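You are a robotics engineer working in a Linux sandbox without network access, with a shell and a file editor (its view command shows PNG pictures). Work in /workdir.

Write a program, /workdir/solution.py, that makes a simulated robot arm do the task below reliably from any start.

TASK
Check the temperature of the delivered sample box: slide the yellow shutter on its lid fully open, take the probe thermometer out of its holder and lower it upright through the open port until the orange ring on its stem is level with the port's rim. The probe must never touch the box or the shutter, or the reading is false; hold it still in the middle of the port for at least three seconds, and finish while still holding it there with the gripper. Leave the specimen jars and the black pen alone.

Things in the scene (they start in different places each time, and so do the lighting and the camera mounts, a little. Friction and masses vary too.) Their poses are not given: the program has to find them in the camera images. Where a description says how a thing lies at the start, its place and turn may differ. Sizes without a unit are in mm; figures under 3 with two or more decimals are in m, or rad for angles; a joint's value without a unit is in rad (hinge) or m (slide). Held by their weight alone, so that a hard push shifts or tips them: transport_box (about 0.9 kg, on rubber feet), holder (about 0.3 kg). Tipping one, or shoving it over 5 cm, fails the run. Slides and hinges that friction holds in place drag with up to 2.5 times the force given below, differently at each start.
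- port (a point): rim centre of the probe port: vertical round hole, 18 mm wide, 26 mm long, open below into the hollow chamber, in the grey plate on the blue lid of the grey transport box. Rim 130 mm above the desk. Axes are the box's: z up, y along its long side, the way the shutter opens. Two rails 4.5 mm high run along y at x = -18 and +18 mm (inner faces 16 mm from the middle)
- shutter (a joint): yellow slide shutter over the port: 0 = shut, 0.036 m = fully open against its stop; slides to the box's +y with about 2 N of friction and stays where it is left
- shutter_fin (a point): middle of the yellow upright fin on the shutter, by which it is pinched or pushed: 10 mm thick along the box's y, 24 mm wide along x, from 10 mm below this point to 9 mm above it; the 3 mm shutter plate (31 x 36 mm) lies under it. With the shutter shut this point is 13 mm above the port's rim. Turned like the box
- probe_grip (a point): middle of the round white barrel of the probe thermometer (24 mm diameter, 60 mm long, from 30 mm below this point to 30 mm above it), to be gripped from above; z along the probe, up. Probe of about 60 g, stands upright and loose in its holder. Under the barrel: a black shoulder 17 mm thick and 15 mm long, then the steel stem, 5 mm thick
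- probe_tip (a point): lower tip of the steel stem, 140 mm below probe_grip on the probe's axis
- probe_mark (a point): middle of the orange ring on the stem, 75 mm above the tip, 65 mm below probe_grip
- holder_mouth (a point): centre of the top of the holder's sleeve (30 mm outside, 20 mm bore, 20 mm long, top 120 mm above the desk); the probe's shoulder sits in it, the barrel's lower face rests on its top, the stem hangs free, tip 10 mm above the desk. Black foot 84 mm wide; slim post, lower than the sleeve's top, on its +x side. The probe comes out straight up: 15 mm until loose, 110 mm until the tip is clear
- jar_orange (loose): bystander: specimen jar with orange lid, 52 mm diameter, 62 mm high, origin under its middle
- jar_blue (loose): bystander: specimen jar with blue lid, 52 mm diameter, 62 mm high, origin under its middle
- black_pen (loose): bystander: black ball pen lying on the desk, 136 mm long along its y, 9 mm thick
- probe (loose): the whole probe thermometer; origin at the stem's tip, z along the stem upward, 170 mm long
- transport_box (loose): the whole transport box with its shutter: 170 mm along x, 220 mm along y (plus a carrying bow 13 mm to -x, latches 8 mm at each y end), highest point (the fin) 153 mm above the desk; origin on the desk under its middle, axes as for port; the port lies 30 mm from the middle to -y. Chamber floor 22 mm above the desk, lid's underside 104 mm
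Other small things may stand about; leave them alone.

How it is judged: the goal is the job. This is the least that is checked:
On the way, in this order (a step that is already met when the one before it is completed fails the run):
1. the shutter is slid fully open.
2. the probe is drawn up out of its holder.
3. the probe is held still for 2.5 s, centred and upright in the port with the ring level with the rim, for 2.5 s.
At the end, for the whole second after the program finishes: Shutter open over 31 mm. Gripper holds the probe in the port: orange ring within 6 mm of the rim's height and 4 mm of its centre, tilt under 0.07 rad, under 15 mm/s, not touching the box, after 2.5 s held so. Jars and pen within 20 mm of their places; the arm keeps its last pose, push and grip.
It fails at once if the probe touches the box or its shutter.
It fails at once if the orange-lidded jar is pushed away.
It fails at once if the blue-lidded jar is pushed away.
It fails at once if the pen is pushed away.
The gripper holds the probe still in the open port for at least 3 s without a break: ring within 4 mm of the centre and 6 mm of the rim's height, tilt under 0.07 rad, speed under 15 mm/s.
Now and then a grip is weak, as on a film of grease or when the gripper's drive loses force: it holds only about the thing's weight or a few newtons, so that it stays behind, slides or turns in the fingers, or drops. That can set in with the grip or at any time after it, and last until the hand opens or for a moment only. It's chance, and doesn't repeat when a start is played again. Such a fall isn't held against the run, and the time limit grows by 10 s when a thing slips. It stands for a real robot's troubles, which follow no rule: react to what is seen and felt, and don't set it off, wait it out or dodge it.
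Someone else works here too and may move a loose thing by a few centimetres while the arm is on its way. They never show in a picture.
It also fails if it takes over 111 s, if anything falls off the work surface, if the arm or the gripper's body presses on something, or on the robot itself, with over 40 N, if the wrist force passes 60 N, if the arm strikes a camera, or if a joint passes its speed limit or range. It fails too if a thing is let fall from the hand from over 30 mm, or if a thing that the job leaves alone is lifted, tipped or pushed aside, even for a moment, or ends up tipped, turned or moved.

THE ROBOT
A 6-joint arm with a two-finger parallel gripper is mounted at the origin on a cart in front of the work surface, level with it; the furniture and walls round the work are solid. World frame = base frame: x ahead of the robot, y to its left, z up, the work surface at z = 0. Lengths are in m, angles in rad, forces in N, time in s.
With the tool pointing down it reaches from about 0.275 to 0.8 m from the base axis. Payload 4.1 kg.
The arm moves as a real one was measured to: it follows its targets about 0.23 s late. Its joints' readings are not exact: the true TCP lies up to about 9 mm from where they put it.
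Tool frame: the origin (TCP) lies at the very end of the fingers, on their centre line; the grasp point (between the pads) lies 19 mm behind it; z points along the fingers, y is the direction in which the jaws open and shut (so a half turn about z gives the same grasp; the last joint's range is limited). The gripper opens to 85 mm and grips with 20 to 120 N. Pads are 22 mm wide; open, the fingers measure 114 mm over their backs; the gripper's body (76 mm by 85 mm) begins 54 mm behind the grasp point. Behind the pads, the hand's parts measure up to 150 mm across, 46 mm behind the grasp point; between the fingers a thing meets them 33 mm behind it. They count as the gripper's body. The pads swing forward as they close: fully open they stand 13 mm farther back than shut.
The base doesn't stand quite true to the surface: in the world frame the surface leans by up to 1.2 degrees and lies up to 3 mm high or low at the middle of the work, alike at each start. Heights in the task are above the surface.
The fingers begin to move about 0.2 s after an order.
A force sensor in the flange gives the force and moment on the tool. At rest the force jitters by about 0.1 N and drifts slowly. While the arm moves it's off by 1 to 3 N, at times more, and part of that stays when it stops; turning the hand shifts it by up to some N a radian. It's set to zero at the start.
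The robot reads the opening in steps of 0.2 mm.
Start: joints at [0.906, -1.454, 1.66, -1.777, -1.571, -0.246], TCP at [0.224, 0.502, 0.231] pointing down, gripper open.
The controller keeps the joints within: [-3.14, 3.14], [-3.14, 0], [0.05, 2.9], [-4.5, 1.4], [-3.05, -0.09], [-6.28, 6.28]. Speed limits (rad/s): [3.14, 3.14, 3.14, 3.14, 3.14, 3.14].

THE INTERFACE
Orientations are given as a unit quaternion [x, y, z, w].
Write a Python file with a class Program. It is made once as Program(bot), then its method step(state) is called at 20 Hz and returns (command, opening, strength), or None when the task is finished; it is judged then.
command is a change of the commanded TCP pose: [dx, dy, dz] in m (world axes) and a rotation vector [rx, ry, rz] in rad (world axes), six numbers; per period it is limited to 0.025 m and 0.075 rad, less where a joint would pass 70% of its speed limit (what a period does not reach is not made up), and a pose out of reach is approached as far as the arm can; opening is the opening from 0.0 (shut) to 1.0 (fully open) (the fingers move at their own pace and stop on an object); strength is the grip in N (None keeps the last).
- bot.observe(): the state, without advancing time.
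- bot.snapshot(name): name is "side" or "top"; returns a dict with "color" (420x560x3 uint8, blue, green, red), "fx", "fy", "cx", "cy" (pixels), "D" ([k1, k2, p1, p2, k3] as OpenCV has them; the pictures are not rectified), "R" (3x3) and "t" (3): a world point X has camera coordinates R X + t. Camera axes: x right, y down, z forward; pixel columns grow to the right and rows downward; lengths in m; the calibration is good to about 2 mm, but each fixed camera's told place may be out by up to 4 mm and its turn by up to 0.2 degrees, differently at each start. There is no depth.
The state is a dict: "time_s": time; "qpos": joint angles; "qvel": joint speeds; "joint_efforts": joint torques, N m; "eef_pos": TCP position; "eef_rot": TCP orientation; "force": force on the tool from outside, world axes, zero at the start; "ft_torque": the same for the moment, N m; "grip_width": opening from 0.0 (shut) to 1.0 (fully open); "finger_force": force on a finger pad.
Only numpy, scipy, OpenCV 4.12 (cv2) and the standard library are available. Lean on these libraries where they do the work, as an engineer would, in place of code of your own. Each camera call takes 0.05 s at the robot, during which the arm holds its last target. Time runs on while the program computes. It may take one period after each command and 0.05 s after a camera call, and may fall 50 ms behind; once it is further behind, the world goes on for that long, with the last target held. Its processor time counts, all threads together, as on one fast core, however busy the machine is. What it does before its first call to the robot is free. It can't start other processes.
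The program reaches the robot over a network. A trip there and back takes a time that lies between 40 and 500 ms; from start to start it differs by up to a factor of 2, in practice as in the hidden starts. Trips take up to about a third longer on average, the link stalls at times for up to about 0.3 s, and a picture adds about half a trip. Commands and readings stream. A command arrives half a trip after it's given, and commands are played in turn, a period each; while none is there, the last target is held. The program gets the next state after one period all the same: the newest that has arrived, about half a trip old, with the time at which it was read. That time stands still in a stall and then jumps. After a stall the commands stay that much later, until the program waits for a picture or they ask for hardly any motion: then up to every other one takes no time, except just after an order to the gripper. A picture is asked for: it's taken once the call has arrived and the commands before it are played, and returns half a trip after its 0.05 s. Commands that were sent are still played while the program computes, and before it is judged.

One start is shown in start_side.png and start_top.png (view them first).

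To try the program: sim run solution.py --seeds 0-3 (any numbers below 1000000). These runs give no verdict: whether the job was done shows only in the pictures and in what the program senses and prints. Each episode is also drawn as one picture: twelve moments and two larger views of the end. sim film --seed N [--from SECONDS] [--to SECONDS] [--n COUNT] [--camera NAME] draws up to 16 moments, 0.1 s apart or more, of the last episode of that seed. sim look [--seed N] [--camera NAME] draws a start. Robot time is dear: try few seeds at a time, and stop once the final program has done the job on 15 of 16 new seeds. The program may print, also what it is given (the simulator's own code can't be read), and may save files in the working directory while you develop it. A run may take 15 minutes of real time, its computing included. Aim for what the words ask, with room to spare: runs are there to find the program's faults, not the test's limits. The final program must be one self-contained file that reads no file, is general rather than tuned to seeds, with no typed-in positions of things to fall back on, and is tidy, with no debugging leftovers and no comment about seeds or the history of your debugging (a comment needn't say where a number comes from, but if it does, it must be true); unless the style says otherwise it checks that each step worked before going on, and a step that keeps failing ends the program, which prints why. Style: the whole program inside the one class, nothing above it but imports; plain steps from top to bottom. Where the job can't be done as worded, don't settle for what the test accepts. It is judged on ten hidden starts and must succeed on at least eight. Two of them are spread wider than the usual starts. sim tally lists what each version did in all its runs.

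View /workdir/start_side.png

View /workdir/start_top.png

```bash
cd /workdir; ls -la; sim --help; sim run --help; sim look --help; sim film --help; nproc; python3 -c "import cv2,scipy,numpy;print(cv2.__version__,scipy.__version__,numpy.__version__)"
```

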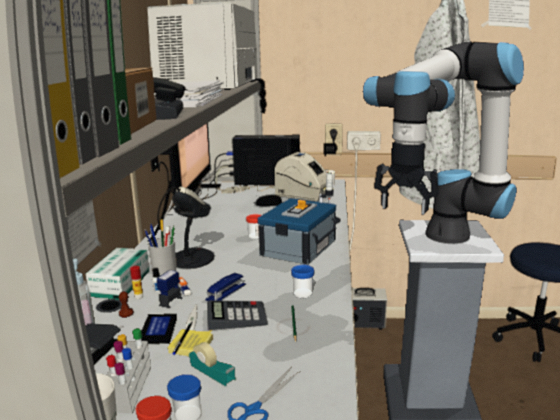

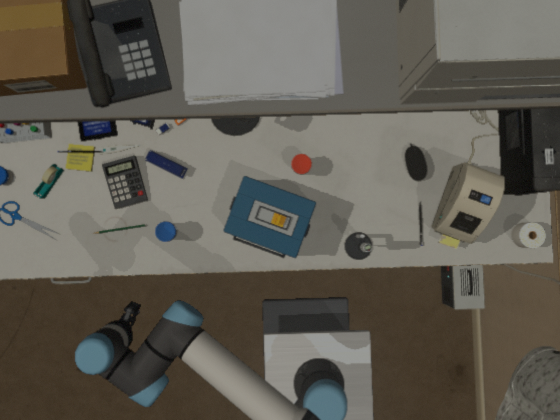

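```text
total 668
drwxr-xr-x  3 agent agent   4096 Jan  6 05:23 .
drwxr-xr-x 23 root  root    4096 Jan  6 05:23 ..
drwxr-xr-x  2 agent agent   4096 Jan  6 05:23 pics
-rw-r--r--  1 agent agent 374140 Jan  1  1970 start_side.png
-rw-r--r--  1 agent agent 293709 Jan  1  1970 start_top.png
usage: sim [-h] {run,look,film,tally} ...

positional arguments:
  {run,look,film,tally}

options:
  -h, --help            show this help message and exit
usage: sim run [-h] [--seeds SEEDS] [--film] program

positional arguments:
  program

options:
  -h, --help     show this help message and exit
  --seeds SEEDS
  --film
usage: sim look [-h] [--seed SEED] [--camera CAMERA]

options:
  -h, --help       show this help message and exit
  --seed SEED
  --camera CAMERA
usage: sim film [-h] [--seed SEED] [--from START] [--to STOP] [--n N]
                [--camera CAMERA]

options:
  -h, --help       show this help message and exit
  --seed SEED
  --from START
  --to STOP
  --n N
  --camera CAMERA
4
4.12.0 1.16.1 2.3.5
```

```bash
cd /workdir; for s in 0 1 2 3 4 5; do sim look --seed $s; done; ls -la pics; sim tally
```

```text
picture: /workdir/pics/look_1.png
picture: /workdir/pics/look_2.png
picture: /workdir/pics/look_3.png
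picture: /workdir/pics/look_4.png
picture: /workdir/pics/look_5.png
picture: /workdir/pics/look_6.png
total 2184
drwxr-xr-x 2 agent agent   4096 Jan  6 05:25 .
drwxr-xr-x 3 agent agent   4096 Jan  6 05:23 ..
-rw-r--r-- 1 agent agent 368791 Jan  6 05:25 look_1.png
-rw-r--r-- 1 agent agent 368055 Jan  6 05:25 look_2.png
-rw-r--r-- 1 agent agent 375843 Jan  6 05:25 look_3.png
-rw-r--r-- 1 agent agent 367794 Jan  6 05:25 look_4.png
-rw-r--r-- 1 agent agent 366043 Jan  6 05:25 look_5.png
-rw-r--r-- 1 agent agent 369677 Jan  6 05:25 look_6.png
no runs yet
```

View /workdir/pics/look_1.png

```bash
cd /workdir; sim look --seed 0 --camera top; sim look --seed 0 --camera foo;  python3 -c "
import cv2,glob
for f in sorted(glob.glob('pics/*')): print(f,cv2.imread(f).shape)"
```

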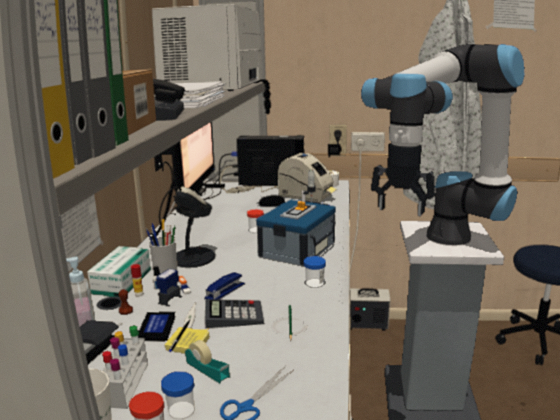

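```text
picture: /workdir/pics/look_7.png
pics/look_1.png (420, 560, 3)
pics/look_2.png (420, 560, 3)
pics/look_3.png (420, 560, 3)
pics/look_4.png (420, 560, 3)
pics/look_5.png (420, 560, 3)
pics/look_6.png (420, 560, 3)
pics/look_7.png (420, 560, 3)
refused: cameras: side, top
```

```bash
cd /workdir; mkdir -p data; cat > grab.py <<'E'
import numpy as np, pickle, time, os
class Program:
    def __init__(s,bot):
        s.bot=bot
    def step(s,st):
        d={'st':st}
        for c in ('side','top'):
            d[c]=s.bot.snapshot(c); print(s.bot.observe()['time_s'])
        d['top2']=s.bot.snapshot('top'); d['side2']=s.bot.snapshot('side')
        n=len([f for f in os.listdir('/workdir/data') if f.startswith('g')])
        pickle.dump(d,open('/workdir/data/g%d_%d.pkl'%(n,os.getpid()),'wb'))
        print(n,st)
        for c in ('side','top'):
            print({k:v for k,v in d[c].items() if k!='color'}, -np.array(d[c]['R']).T@d[c]['t'])
        return None
E
sim run grab.py --seeds 0-1; ls data pics
```

```text
seed 0: ran (2.98 s)
  peaks (forces smoothed over 0.04 s; joint_speed as a share of its limit): {'wrist_N': 0.01, 'joint_speed': 0.0}
  printed:
    0.2667
    0.6917
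    1 {'time_s': 0.0, 'qpos': array([ 0.90588 , -1.453512,  1.660032, -1.777296, -1.5708  , -0.246144]), 'qvel': array([ 0.00131831, -0.00114975, -0.00336369, -0.00079005, -0.00330034,
           -0.00036258]), 'joint_efforts': array([-1.81738136e-01, -2.70846754e+01, -2.28087047e+01, -2.56055496e+00,
           -1.80905671e-03,  1.44361949e-03]), 'eef_pos': array([0.22364893, 0.50244248, 0.23129665]), 'eef_rot': array([ 8.38641512e-01,  5.44683775e-01, -9.02053008e-06,  5.02969120e-06]), 'force': array([0., 0., 0.]), 'ft_torque': array([-4.22393036e-05, -5.94320496e-04,  3.59510649e-04]), 'finger_force': 0.0, 'grip_width': 0.9990632318501169}
    {'fx': 506.10132191821793, 'fy': 506.10132191821793, 'cx': 287.61371178602656, 'cy': 208.8721912911384, 'D': array([-0.18798891,  0.        ,  0.        ,  0.        ,  0.        ]), 'R': array([[-0.99369375, -0.1119979 , -0.00540362],
           [-0.02914192,  0.30449468, -0.95206814],
           [ 0.10827501, -0.94590669, -0.30583829]]), 't': array([0.54640342, 0.09327611, 1.69264235])} [0.36240505 1.63387567 0.60943262]
    {'fx': 565.0897101365645, 'fy': 565.0897101365645, 'cx': 278.8452838488685, 'cy': 204.34442072436252, 'D': array([0.02684803, 0.        , 0.        , 0.        , 0.        ]), 'R': array([[ 0.00417633, -0.99987854,  0.0150153 ],
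           [-0.99909497, -0.00480772, -0.0422625 ],
           [ 0.04232956, -0.01482521, -0.9989937 ]]), 't': array([0.11657391, 0.56131606, 1.66359792])} [0.48990183 0.14392159 1.68389608]
seed 1: ran (3.09 s)
  peaks (forces smoothed over 0.04 s; joint_speed as a share of its limit): {'wrist_N': 0.01, 'joint_speed': 0.0}
  printed:
    0.3083
    0.7333
    0 {'time_s': 0.0, 'qpos': array([ 0.905904, -1.453488,  1.660008, -1.777308, -1.5708  , -0.246096]), 'qvel': array([-0.00105909,  0.00052616, -0.00285663,  0.0004977 ,  0.00331524,
            0.00263716]), 'joint_efforts': array([-1.80966533e-01, -2.70893413e+01, -2.28069436e+01, -2.56002654e+00,
            2.12285982e-03,  3.33383551e-03]), 'eef_pos': array([0.22364515, 0.50245841, 0.23129666]), 'eef_rot': array([ 8.38648048e-01,  5.44673711e-01, -3.34390833e-06,  3.08630270e-06]), 'force': array([0., 0., 0.]), 'ft_torque': array([0.00688851, 0.00459208, 0.00259567]), 'finger_force': 0.0, 'grip_width': 0.9990632318501169}
    {'fx': 506.10132191821793, 'fy': 506.10132191821793, 'cx': 287.61371178602656, 'cy': 208.8721912911384, 'D': array([-0.18798891,  0.        ,  0.        ,  0.        ,  0.        ]), 'R': array([[-9.95049182e-01, -9.93823659e-02,  5.20788357e-04],
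           [-3.25024017e-02,  3.20463857e-01, -9.46702968e-01],
           [ 9.39186870e-02, -9.42032941e-01, -3.22107464e-01]]), 't': array([0.54082293, 0.08548184, 1.71229021])} [0.38010773 1.6393882  0.63218572]
    {'fx': 565.0897101365645, 'fy': 565.0897101365645, 'cx': 278.8452838488685, 'cy': 204.34442072436252, 'D': array([0.02684803, 0.        , 0.        , 0.        , 0.        ]), 'R': array([[-0.01929259, -0.9996251 ,  0.01942821],
           [-0.99958063,  0.01886473, -0.02197023],
           [ 0.02159549, -0.01984393, -0.99956983]]), 't': array([0.10922059, 0.52636009, 1.67241719])} [0.49212984 0.13243732 1.68114007]
2 run
data:
g0_984.pkl
g1_983.pkl

pics:
look_1.png
look_2.png
look_3.png
look_4.png
look_5.png
look_6.png
look_7.png
```

```bash
cd /workdir; sim run grab.py --seeds 2-11 | grep -E "^seed|^    [0-9]+ \{" | cut -c1-60; ls data; cat > v.py <<'E'
import pickle,glob,cv2,numpy as np
fs=sorted(glob.glob('data/g*'))
T=[];S=[]
for f in fs:
    d=pickle.load(open(f,'rb'))
    T.append(cv2.resize(d['top']['color'][130:290,170:450],None,fx=2,fy=2,interpolation=cv2.INTER_CUBIC))
    S.append(cv2.resize(d['side']['color'][150:290,230:370],None,fx=3,fy=3,interpolation=cv2.INTER_CUBIC))
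    print(f,np.abs(d['top']['color'].astype(int)-d['top2']['color']).mean(),np.abs(d['side']['color'].astype(int)-d['side2']['color']).mean())
cv2.imwrite('t.png',np.vstack([np.hstack(T[i:i+3]) for i in range(0,12,3)]))
cv2.imwrite('s.png',np.vstack([np.hstack(S[i:i+4]) for i in range(0,12,4)]))
E
python3 v.py
```

View /workdir/t.png

View /workdir/s.png

```text
seed 2: ran (2.91 s)
    3 {'time_s': 0.0, 'qpos': array([ 0.905928, -1.453488,  
seed 3: ran (3.21 s)
    2 {'time_s': 0.0, 'qpos': array([ 0.905904, -1.453488,  
seed 4: ran (2.93 s)
    4 {'time_s': 0.0, 'qpos': array([ 0.905904, -1.453488,  
seed 5: ran (3.34 s)
    5 {'time_s': 0.0, 'qpos': array([ 0.905916, -1.453512,  
seed 6: ran (3.1 s)
    6 {'time_s': 0.0, 'qpos': array([ 0.90588 , -1.453512,  
seed 7: ran (2.94 s)
    7 {'time_s': 0.0, 'qpos': array([ 0.905892, -1.453488,  
seed 8: ran (3.1 s)
    9 {'time_s': 0.0, 'qpos': array([ 0.905904, -1.4535  ,  
seed 9: ran (3.03 s)
    8 {'time_s': 0.0, 'qpos': array([ 0.905928, -1.453512,  
seed 10: ran (2.51 s)
    10 {'time_s': 0.0, 'qpos': array([ 0.905904, -1.453476, 
seed 11: ran (2.83 s)
    11 {'time_s': 0.0, 'qpos': array([ 0.905928, -1.4535  , 
g0_984.pkl
g10_1087.pkl
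g11_1090.pkl
g1_983.pkl
g2_1024.pkl
g3_1023.pkl
g4_1026.pkl
g5_1025.pkl
g6_1055.pkl
g7_1058.pkl
g8_1064.pkl
g9_1061.pkl
data/g0_984.pkl 1.0240802154195012 1.6908786848072563
data/g10_1087.pkl 0.946312358276644 1.6598384353741498
data/g11_1090.pkl 1.0153174603174604 1.6492715419501134
data/g1_983.pkl 0.9819982993197279 1.7243523242630385
data/g2_1024.pkl 0.9999702380952381 1.7555569727891156
data/g3_1023.pkl 1.0005385487528344 1.6341935941043084
data/g4_1026.pkl 1.0082298752834467 1.7181618480725624
data/g5_1025.pkl 1.0450496031746033 1.6541567460317461
data/g6_1055.pkl 1.0425510204081632 1.7287910997732425
data/g7_1058.pkl 1.0870960884353742 1.5716850907029478
data/g8_1064.pkl 1.015547052154195 1.590530045351474
data/g9_1061.pkl 1.0126048752834467 1.6123653628117913
```

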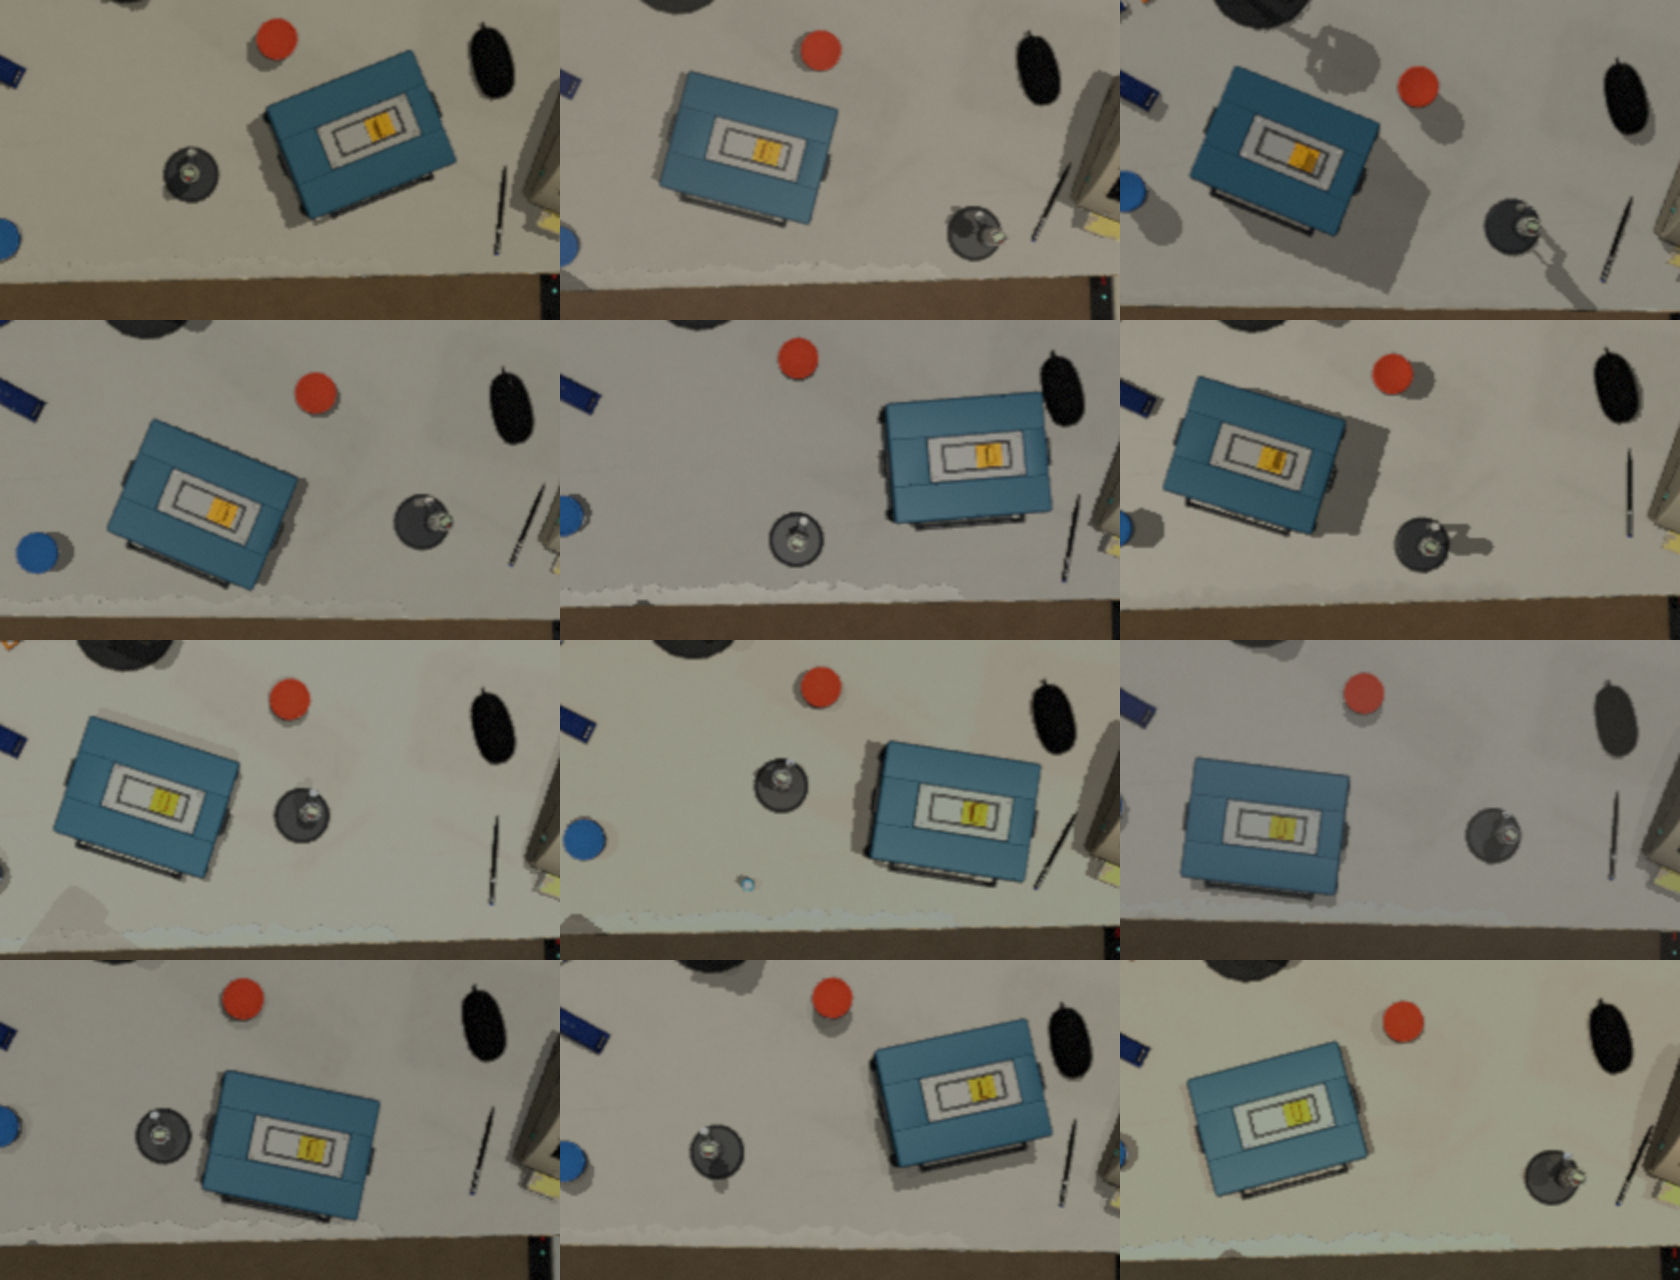

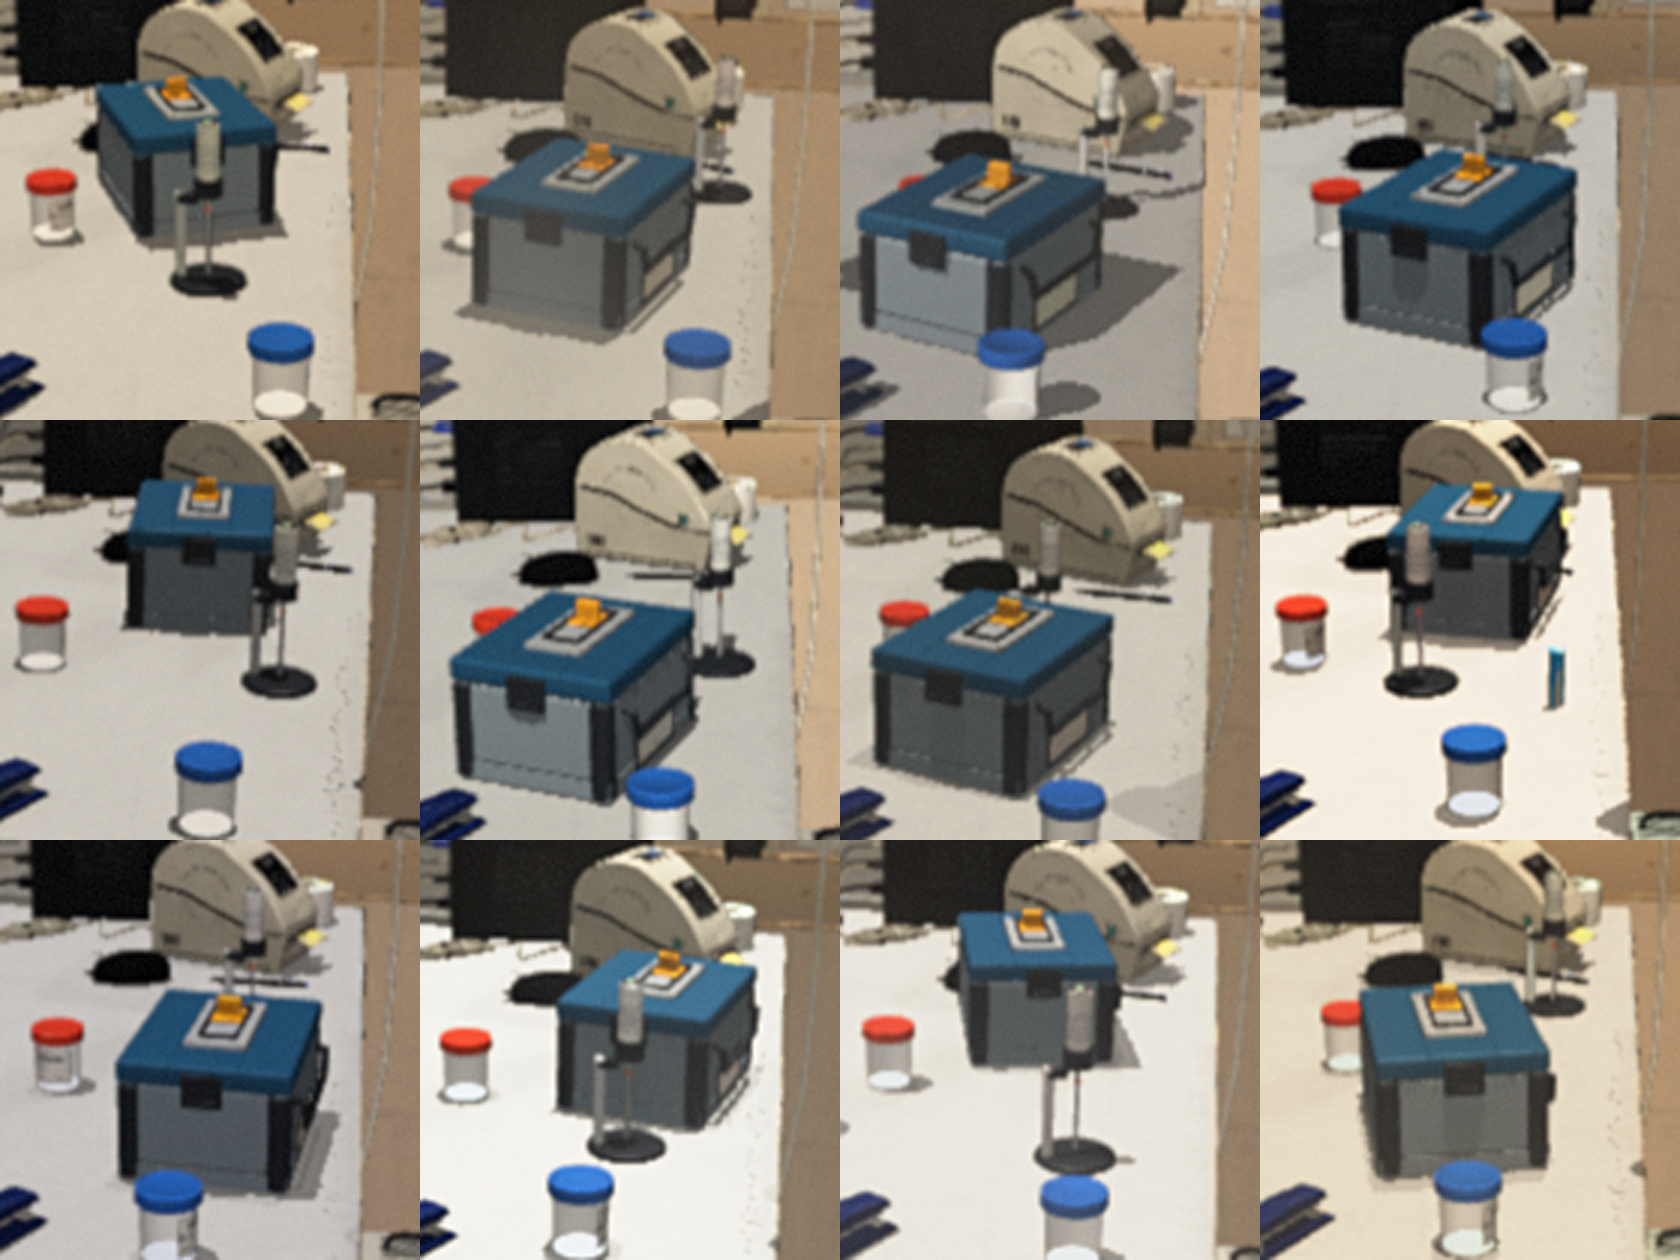

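```bash
cd /workdir; cat > lib.py <<'E'
import pickle,glob,cv2,numpy as np
def proj(c,P):
    P=np.asarray(P,float).reshape(-1,3)
    K=np.array([[c['fx'],0,c['cx']],[0,c['fy'],c['cy']],[0,0,1]])
    return cv2.projectPoints(P,cv2.Rodrigues(np.array(c['R']))[0],np.array(c['t']),K,np.array(c['D']))[0].reshape(-1,2)
def back(c,uv,z):
    K=np.array([[c['fx'],0,c['cx']],[0,c['fy'],c['cy']],[0,0,1]])
    n=cv2.undistortPoints(np.asarray(uv,float).reshape(-1,1,2),K,np.array(c['D'])).reshape(-1,2)
    d=np.c_[n,np.ones(len(n))]@c['R']; o=-c['R'].T@c['t']
    return o+d*((z-o[2])/d[:,2])[:,None]
def crop(im,u,v,w,h,k,i=cv2.INTER_NEAREST):
    u=int(u);v=int(v)
    im=cv2.copyMakeBorder(im,200,200,200,200,0)
    return cv2.resize(im[200+v-h:200+v+h,200+u-w:200+u+w],None,fx=k,fy=k,interpolation=i)
def G(): return [pickle.load(open(f,'rb')) for f in sorted(glob.glob('/workdir/data/g*'))]
E
python3 -c "
from lib import *
g=G()
a=crop(g[4]['top']['color'],350,205,80,50,10)
b=crop(g[7]['top']['color'],270,222,80,50,10)
cv2.imwrite('t.png',np.vstack([a,b]))
a=crop(g[4]['side']['color'],300,215,40,50,10)
b=crop(g[5]['side']['color'],305,215,40,50,10)
cv2.imwrite('s.png',np.hstack([a,b]))
"
```

View /workdir/t.png

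View /workdir/s.png

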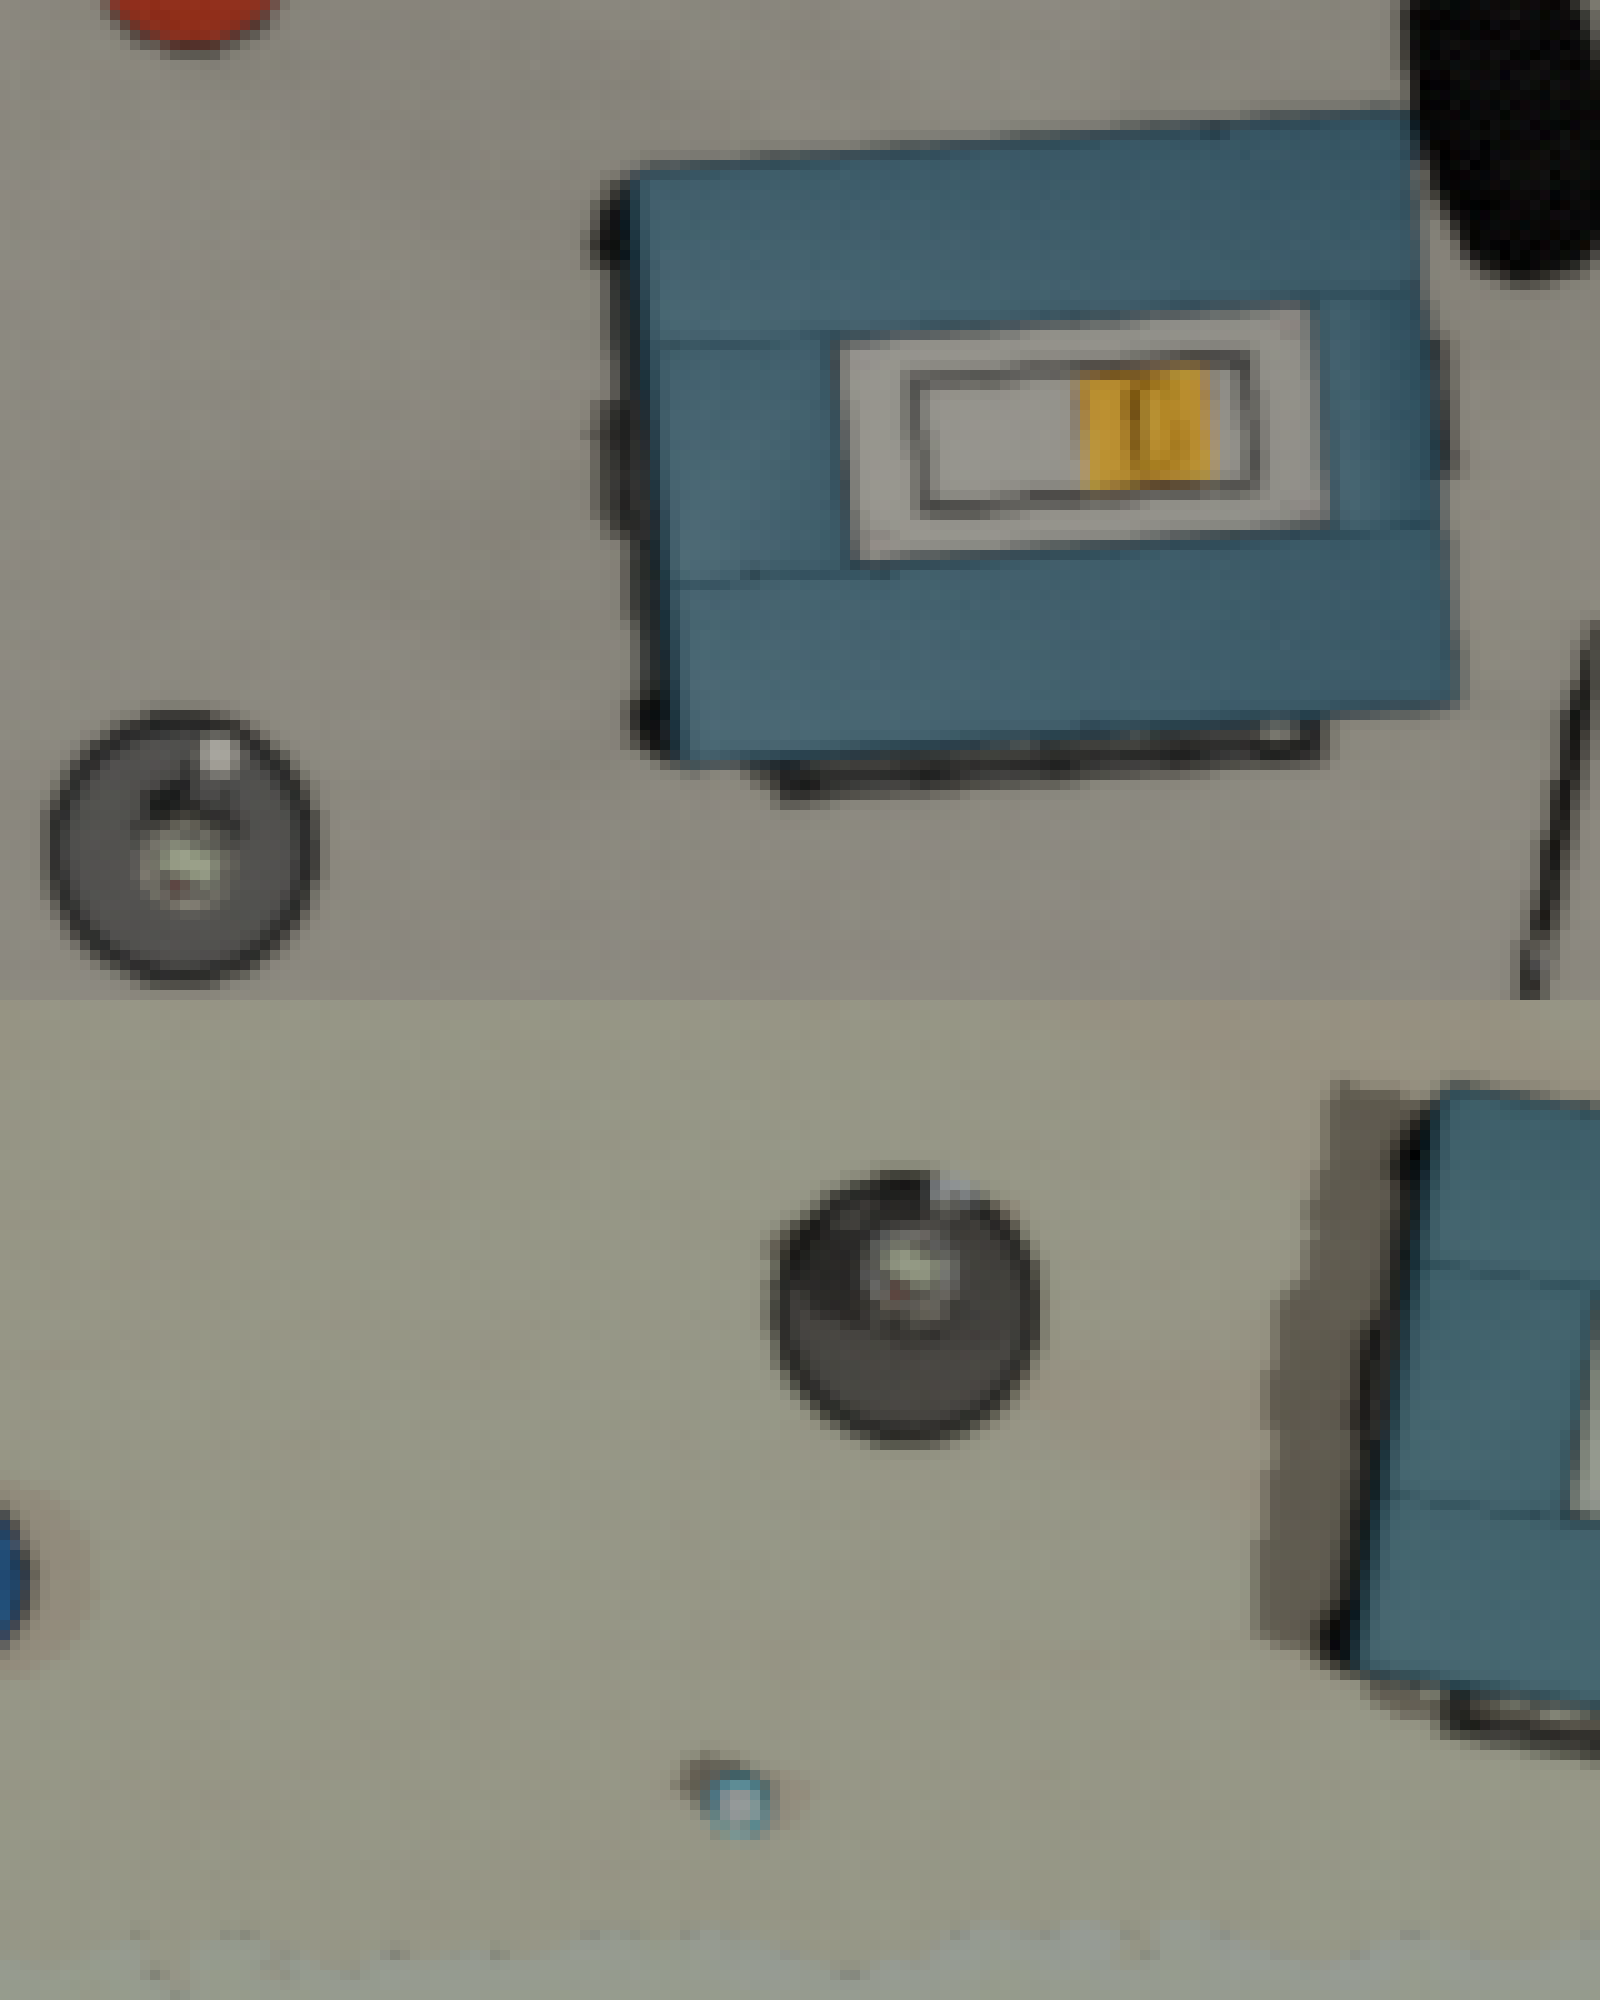

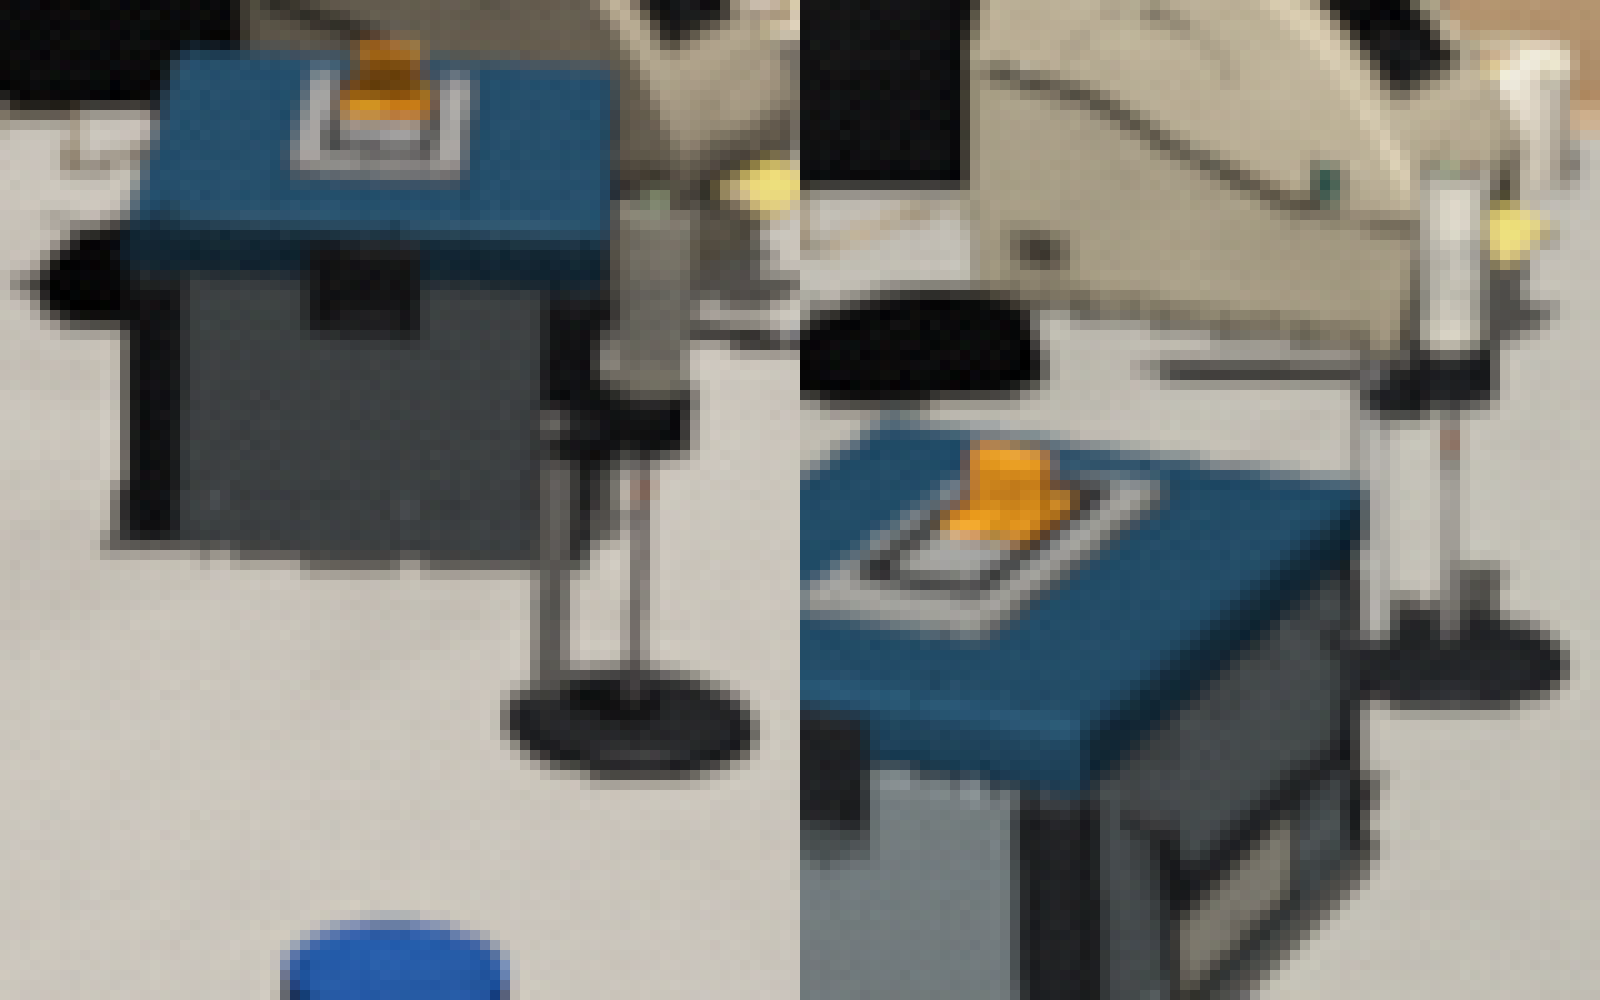

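```bash
cd /workdir; cat > geo.py <<'E'
from lib import *
g=G();acc=[]
for d in g:
    c=d['top'];im=c['color'];hsv=cv2.cvtColor(im,cv2.COLOR_BGR2HSV)
    m=cv2.inRange(hsv,(90,60,40),(110,255,255))
    cs,h=cv2.findContours(m,cv2.RETR_CCOMP,cv2.CHAIN_APPROX_NONE)
    i=max(range(len(cs)),key=lambda i:cv2.contourArea(cs[i]) if h[0][i][2]>=0 else 0)
    holes=[j for j in range(len(cs)) if h[0][j][3]==i]
    j=max(holes,key=lambda j:cv2.contourArea(cs[j]))
    P=back(c,cs[i][:,0],.128)[:,:2].astype('f'); r=cv2.minAreaRect(P*1000)
    P=back(c,cs[j][:,0],.128)[:,:2].astype('f'); r2=cv2.minAreaRect(P*1000)
    a=(r[2]+45)%90-45
    print(np.round(r[0],1),np.round(r[1],1),round(a,1),np.round(r2[0],1),np.round(r2[1],1), hsv[int(cs[j][:,0,1].min())-5,int(cs[j][:,0,0].mean())],np.round(-c['R'].T@c['t'],3))
    a=np.radians(a)
    X,Y=np.meshgrid(np.arange(110,-110.1,-.25),np.arange(130,-130.1,-.25),indexing='ij')
    W=np.c_[(r[0][0]+np.cos(a)*X-np.sin(a)*Y).ravel()/1e3,(r[0][1]+np.sin(a)*X+np.cos(a)*Y).ravel()/1e3,np.full(X.size,.128)]
    uv=proj(c,W).astype('f').reshape(*X.shape,2)
    acc.append(cv2.remap(im,uv[...,0],uv[...,1],cv2.INTER_CUBIC))
A=np.mean(acc,0)*1.4
for k in range(0,261,10): cv2.line(A,(k*4,0),(k*4,20 if (k-130)%50 else 40),(0,0,255))
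for k in range(0,221,10): cv2.line(A,(0,k*4),(20 if (k-110)%50 else 40,k*4),(0,0,255))
cv2.imwrite('t.png',A)
E
python3 geo.py
```

View /workdir/t.png

```text
[542.1 -95.7] [167.9 220.7] 20.7 [ 547. -106.] [ 68.6 139.1] [ 97 122  86] [0.492 0.132 1.681]
[542.2 129.4] [217.6 166.4] -16.0 [540.1 119.9] [139.6  69.7] [ 99  94 100] [0.48  0.129 1.711]
[557. 184.] [218.7 167.4] -21.6 [554.1 174.3] [138.3  68. ] [ 99 149  84] [0.47  0.13  1.678]
[507.7 143.2] [220.  168.4] -22.1 [504.4 133.7] [138.5  68.5] [ 98 118  97] [0.49  0.144 1.684]
[ 549.5 -156.5] [169.  223.5] 3.9 [ 551.6 -168.3] [ 69.  140.5] [ 99 105 107] [0.492 0.126 1.703]
[563.5 225.3] [219.5 168.5] -18.8 [561.  216.1] [138.9  68.7] [ 98 121  93] [0.477 0.126 1.708]
[554.1 197.5] [219.4 168.1] -19.5 [552.1 188.2] [138.2  68.2] [ 98 121 105] [0.494 0.131 1.679]
[ 509.3 -142.3] [220.1 167.7] -9.8 [ 509.  -153.3] [139.6  69.1] [ 96 102 107] [0.468 0.132 1.708]
[482.4 199.2] [218.8 167.6] -5.6 [482.5 189.8] [139.3  69.2] [100  96 106] [0.477 0.113 1.708]
[483.4 -12.7] [220.9 168.6] -12.3 [482.  -23.3] [138.9  69. ] [ 99 116  97] [0.494 0.142 1.677]
[ 571.5 -135.4] [167.5 221.2] 12.6 [ 574.7 -145.9] [ 69.1 139.9] [ 98 109 105] [0.464 0.126 1.704]
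[537.7 184.7] [167.  218.8] 13.3 [541.1 175.3] [ 69.1 139.4] [ 95  94 108] [0.467 0.139 1.698]
[ WARN:0@2.901] global loadsave.cpp:1063 imwrite_ Unsupported depth image for selected encoder is fallbacked to CV_8U.
```

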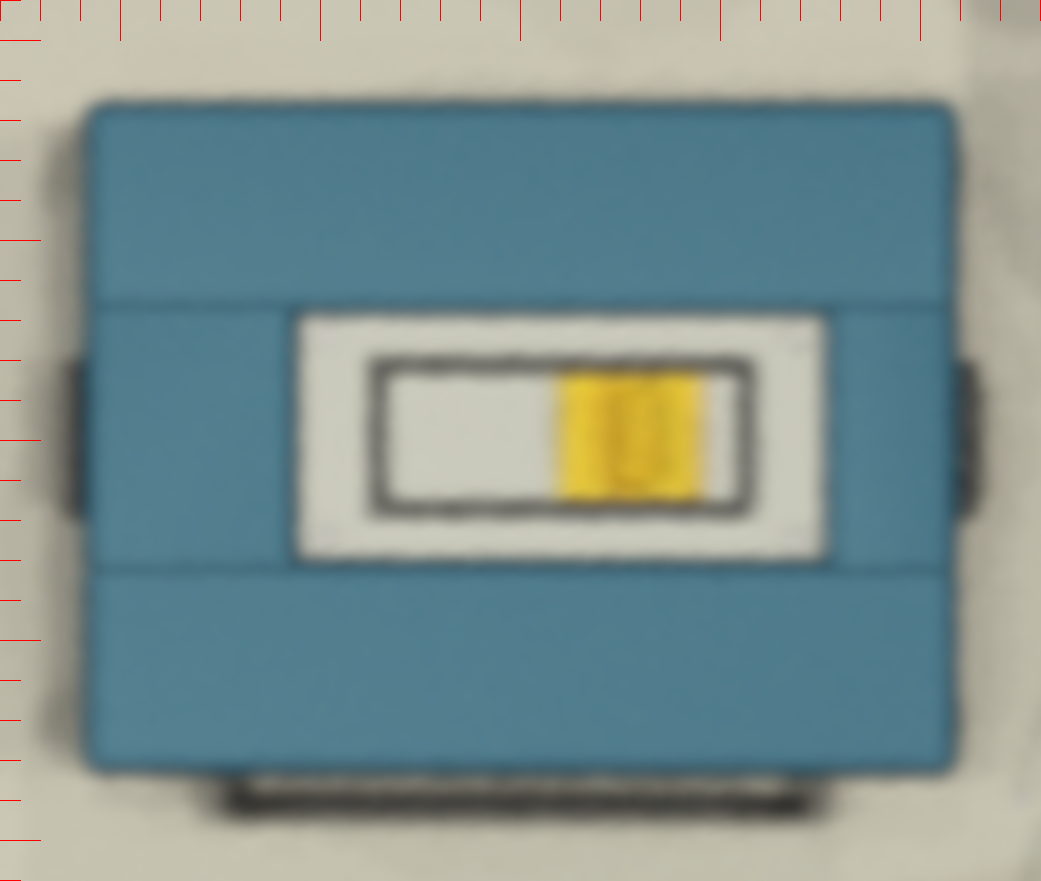

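```bash
cd /workdir; cat > ex1.py <<'E'
import numpy as np, pickle, os, cv2
from scipy.spatial.transform import Rotation as Ro
def back(c,uv,z):
    K=np.array([[c['fx'],0,c['cx']],[0,c['fy'],c['cy']],[0,0,1]])
    n=cv2.undistortPoints(np.asarray(uv,float).reshape(-1,1,2),K,np.array(c['D'])).reshape(-1,2)
    d=np.c_[n,np.ones(len(n))]@c['R']; o=-c['R'].T@c['t']
    return o+d*((z-o[2])/d[:,2])[:,None]
class Program:
    def __init__(s,bot):
        s.bot=bot; s.g=s.run(); s.log=[]; s.pics=[]; s.o=1.0; s.f=40; s.tag=''
    def step(s,st):
        s.st=st
        if not s.log: s.p=st['eef_pos'].copy(); s.r=Ro.from_quat(st['eef_rot'])
        s.log.append(dict(st,cmd=s.p.copy(),tag=s.tag,o=s.o))
        c=next(s.g,None)
        if c is None:
            s.save(); return None
        return c,s.o,s.f
    def save(s): pickle.dump((s.log,s.pics),open('/workdir/data/e1_%d.pkl'%int(s.box[1]*1000),'wb'))
    def wait(s,t):
        for _ in range(int(t*20)): yield np.zeros(6)
    def move(s,p,r=None,v=.2,stop=None):
        r=s.r if r is None else r
        d=np.array(p)-s.p; w=(r*s.r.inv()).as_rotvec()
        n=int(max(np.linalg.norm(d)/v*20,np.linalg.norm(w)/.8*20,6))
        u=np.linspace(0,1,n+1); u=u if stop else u*u*(3-2*u)
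        for k in np.diff(u):
            if stop and stop(): return
            s.p=s.p+d*k; s.r=Ro.from_rotvec(w*k)*s.r
            yield np.r_[d*k,w*k]
    def snap(s,tag):
        a=s.bot.snapshot('side');b=s.bot.snapshot('top')
        s.pics.append(dict(tag=tag,side=a,top=b,st=s.bot.observe())); print(tag,s.st['time_s'],s.st['eef_pos'].round(4),s.p.round(4),s.st['force'].round(2),s.st['grip_width'])
        return b
    def run(s):
        c=s.snap('start'); im=c['color'];hsv=cv2.cvtColor(im,cv2.COLOR_BGR2HSV)
        m=cv2.inRange(hsv,(90,60,40),(110,255,255))
        cs,h=cv2.findContours(m,cv2.RETR_CCOMP,cv2.CHAIN_APPROX_NONE)
        i=max(range(len(cs)),key=lambda i:cv2.contourArea(cs[i]) if h[0][i][2]>=0 else 0)
        r=cv2.minAreaRect(back(c,cs[i][:,0],.128)[:,:2].astype('f')*1000)
        a=np.radians((r[2]+45)%90-45); s.box=np.r_[np.array(r[0])/1e3,0]
        B=lambda x,y,z:s.box+Ro.from_euler('z',a).apply([x,y,z])
        R=Ro.from_euler('xz',[np.pi,a])
        cir=cv2.HoughCircles(cv2.cvtColor(im,cv2.COLOR_BGR2GRAY)[150:280,200:420],cv2.HOUGH_GRADIENT_ALT,1,20,param1=100,param2=.7,minRadius=12,maxRadius=16)
        H=back(c,cir[0,0,:2]+[200,150],.005)[0];H[2]=0;print(s.box,a,H)
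        s.o=0
        yield from s.move(B(-.0,-.03,.23),R); yield from s.wait(1); s.snap('above')
        yield from s.move(B(-.055,-.03,.15),R); yield from s.wait(1); s.snap('lid150')
        s.tag='touch';f0=s.st['force'].copy()
        yield from s.move(B(-.055,-.03,.11),R,v=.005,stop=lambda:s.st['force'][2]-f0[2]>4)
        yield from s.wait(1); s.snap('touched'); dz=s.st['eef_pos'][2]-.128;s.tag=''
        yield from s.move(B(-.055,-.03,.18),R); s.o=.5
        yield from s.move(B(0,-.022,.18),R); yield from s.wait(1); s.snap('open')
        yield from s.move(B(0,-.022,.141+dz),R,v=.04); yield from s.wait(1); s.snap('down');s.save()
        s.tag='close';s.o=0;s.f=20; yield from s.wait(2); s.snap('pinched')
        s.tag='slide';f0=s.st['force'].copy()
        yield from s.move(B(0,.02,.141+dz),R,v=.008,stop=lambda:s.st['force'][1]-f0[1]<-12)
        yield from s.wait(1); s.snap('slid');s.o=.4;s.tag='release'; yield from s.wait(1); s.snap('released');s.tag=''
        yield from s.move(s.p+[0,0,.1]);s.o=1
        yield from s.move(H+[0,0,.23],Ro.from_euler('xz',[np.pi,0])); yield from s.wait(1); s.snap('overprobe');s.save()
        yield from s.move(H+[0,0,.14+dz],v=.06); yield from s.wait(1); s.snap('atprobe');s.save()
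        s.tag='grip';s.o=0;s.f=60; yield from s.wait(2); s.snap('gripped');s.save()
        s.tag='lift';yield from s.move(H+[0,0,.31],v=.08); yield from s.wait(1); s.snap('lifted');s.tag=''
        yield from s.move(B(0,-.03,.31)); yield from s.wait(1); s.snap('overport')
        yield from s.move(B(0,-.03,.28)); yield from s.wait(1); s.snap('overport2')
E
sim run ex1.py --seeds 3-4; ls pics data
```

```text
seed 3: stopped at 20.14 s: the force at the wrist passed 60 N (20.14 s)
  peaks (forces smoothed over 0.04 s; joint_speed as a share of its limit): {'wrist_N': 60.54, 'joint_speed': 0.23}; upsets: ['transport_box was moved 25 mm at 3.8 s']
  printed:
    start 0.0 [0.2236 0.5025 0.2313] [0.2236 0.5025 0.2313] [0. 0. 0.] 0.9990632318501169
    [ 0.5494729  -0.15647205  0.        ] 0.06843339464138154 [0.43580613 0.08359651 0.        ]
    above 5.5833 [ 0.5515 -0.1864  0.23  ] [ 0.5515 -0.1864  0.23  ] [ 0.67 -1.63 -0.86] 0.0
    lid150 8.0583 [ 0.4968 -0.1902  0.1502] [ 0.4967 -0.1902  0.15  ] [ 0.77 -2.12 -0.3 ] 0.0
    touched 15.1583 [ 0.497  -0.1905  0.127 ] [ 0.4967 -0.1902  0.1246] [-19.6    8.28  42.09] -0.0
    open 17.7667 [ 0.5508 -0.1785  0.18  ] [ 0.551  -0.1784  0.18  ] [ 0.79 -1.72 -0.62] 0.5007962529274005
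seed 4: ran (52.08 s)
  peaks (forces smoothed over 0.04 s; joint_speed as a share of its limit): {'wrist_N': 46.21, 'joint_speed': 0.3}
  printed:
    start 0.0 [0.2236 0.5025 0.2313] [0.2236 0.5025 0.2313] [0. 0. 0.] 0.9990632318501169
    [0.55411188 0.19752831 0.        ] -0.3397162907599247 [ 0.52592755 -0.02505756  0.        ]
    above 3.9667 [0.5441 0.1693 0.23  ] [0.5441 0.1692 0.23  ] [1.29 6.82 0.  ] 0.0
    lid150 6.3583 [0.4923 0.1876 0.1501] [0.4923 0.1876 0.15  ] [1.44 5.57 0.31] 0.0
    touched 14.1333 [0.4926 0.1877 0.122 ] [0.4923 0.1876 0.1198] [-20.11   2.65  41.52] 0.0
    open 16.575 [0.5467 0.1768 0.18  ] [0.5468 0.1768 0.18  ] [1.2  5.82 0.14] 0.5007962529274005
    down 19.5417 [0.5468 0.1768 0.135 ] [0.5468 0.1768 0.135 ] [1.37 6.22 0.11] 0.5007962529274005
    pinched 22.3417 [0.5468 0.177  0.1351] [0.5468 0.1768 0.135 ] [1.78 8.24 0.47] 0.10875878220140514
    slid 29.3583 [0.5605 0.2161 0.1345] [0.5608 0.2164 0.135 ] [ 0.29  4.27 -4.56] 0.10875878220140514
    released 31.1667 [0.5608 0.2164 0.135 ] [0.5608 0.2164 0.135 ] [ 1.31  6.34 -0.65] 0.3996252927400468
    overprobe 34.65 [ 0.5259 -0.025   0.23  ] [ 0.5259 -0.0251  0.23  ] [ 0.21  5.54 -0.27] 0.9990632318501169
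    atprobe 38.0583 [ 0.5259 -0.0251  0.134 ] [ 0.5259 -0.0251  0.134 ] [ 0.48  4.62 -0.55] 0.9990632318501169
    gripped 40.9167 [ 0.5259 -0.025   0.134 ] [ 0.5259 -0.0251  0.134 ] [ 0.08  5.   -0.21] 0.26557377049180325
    lifted 44.9 [ 0.5259 -0.0251  0.3099] [ 0.5259 -0.0251  0.31  ] [ 0.47  5.3  -0.55] 0.26557377049180325
    overport 47.7 [0.5441 0.1692 0.31  ] [0.5441 0.1692 0.31  ] [-0.08  4.75 -0.64] 0.26557377049180325
    overport2 49.8333 [0.5441 0.1692 0.28  ] [0.5441 0.1692 0.28  ] [ 0.78  4.78 -0.11] 0.26557377049180325
seed 3 drawn, picture: /workdir/pics/film_14_3.png
seed 4 drawn, picture: /workdir/pics/film_14_4.png
2 run
data:
e1_197.pkl
g0_984.pkl
g10_1087.pkl
g11_1090.pkl
g1_983.pkl
g2_1024.pkl
g3_1023.pkl
g4_1026.pkl
g5_1025.pkl
g6_1055.pkl
g7_1058.pkl
g8_1064.pkl
g9_1061.pkl

pics:
film_14_3.png
film_14_4.png
look_1.png
look_2.png
look_3.png
look_4.png
look_5.png
look_6.png
look_7.png
```

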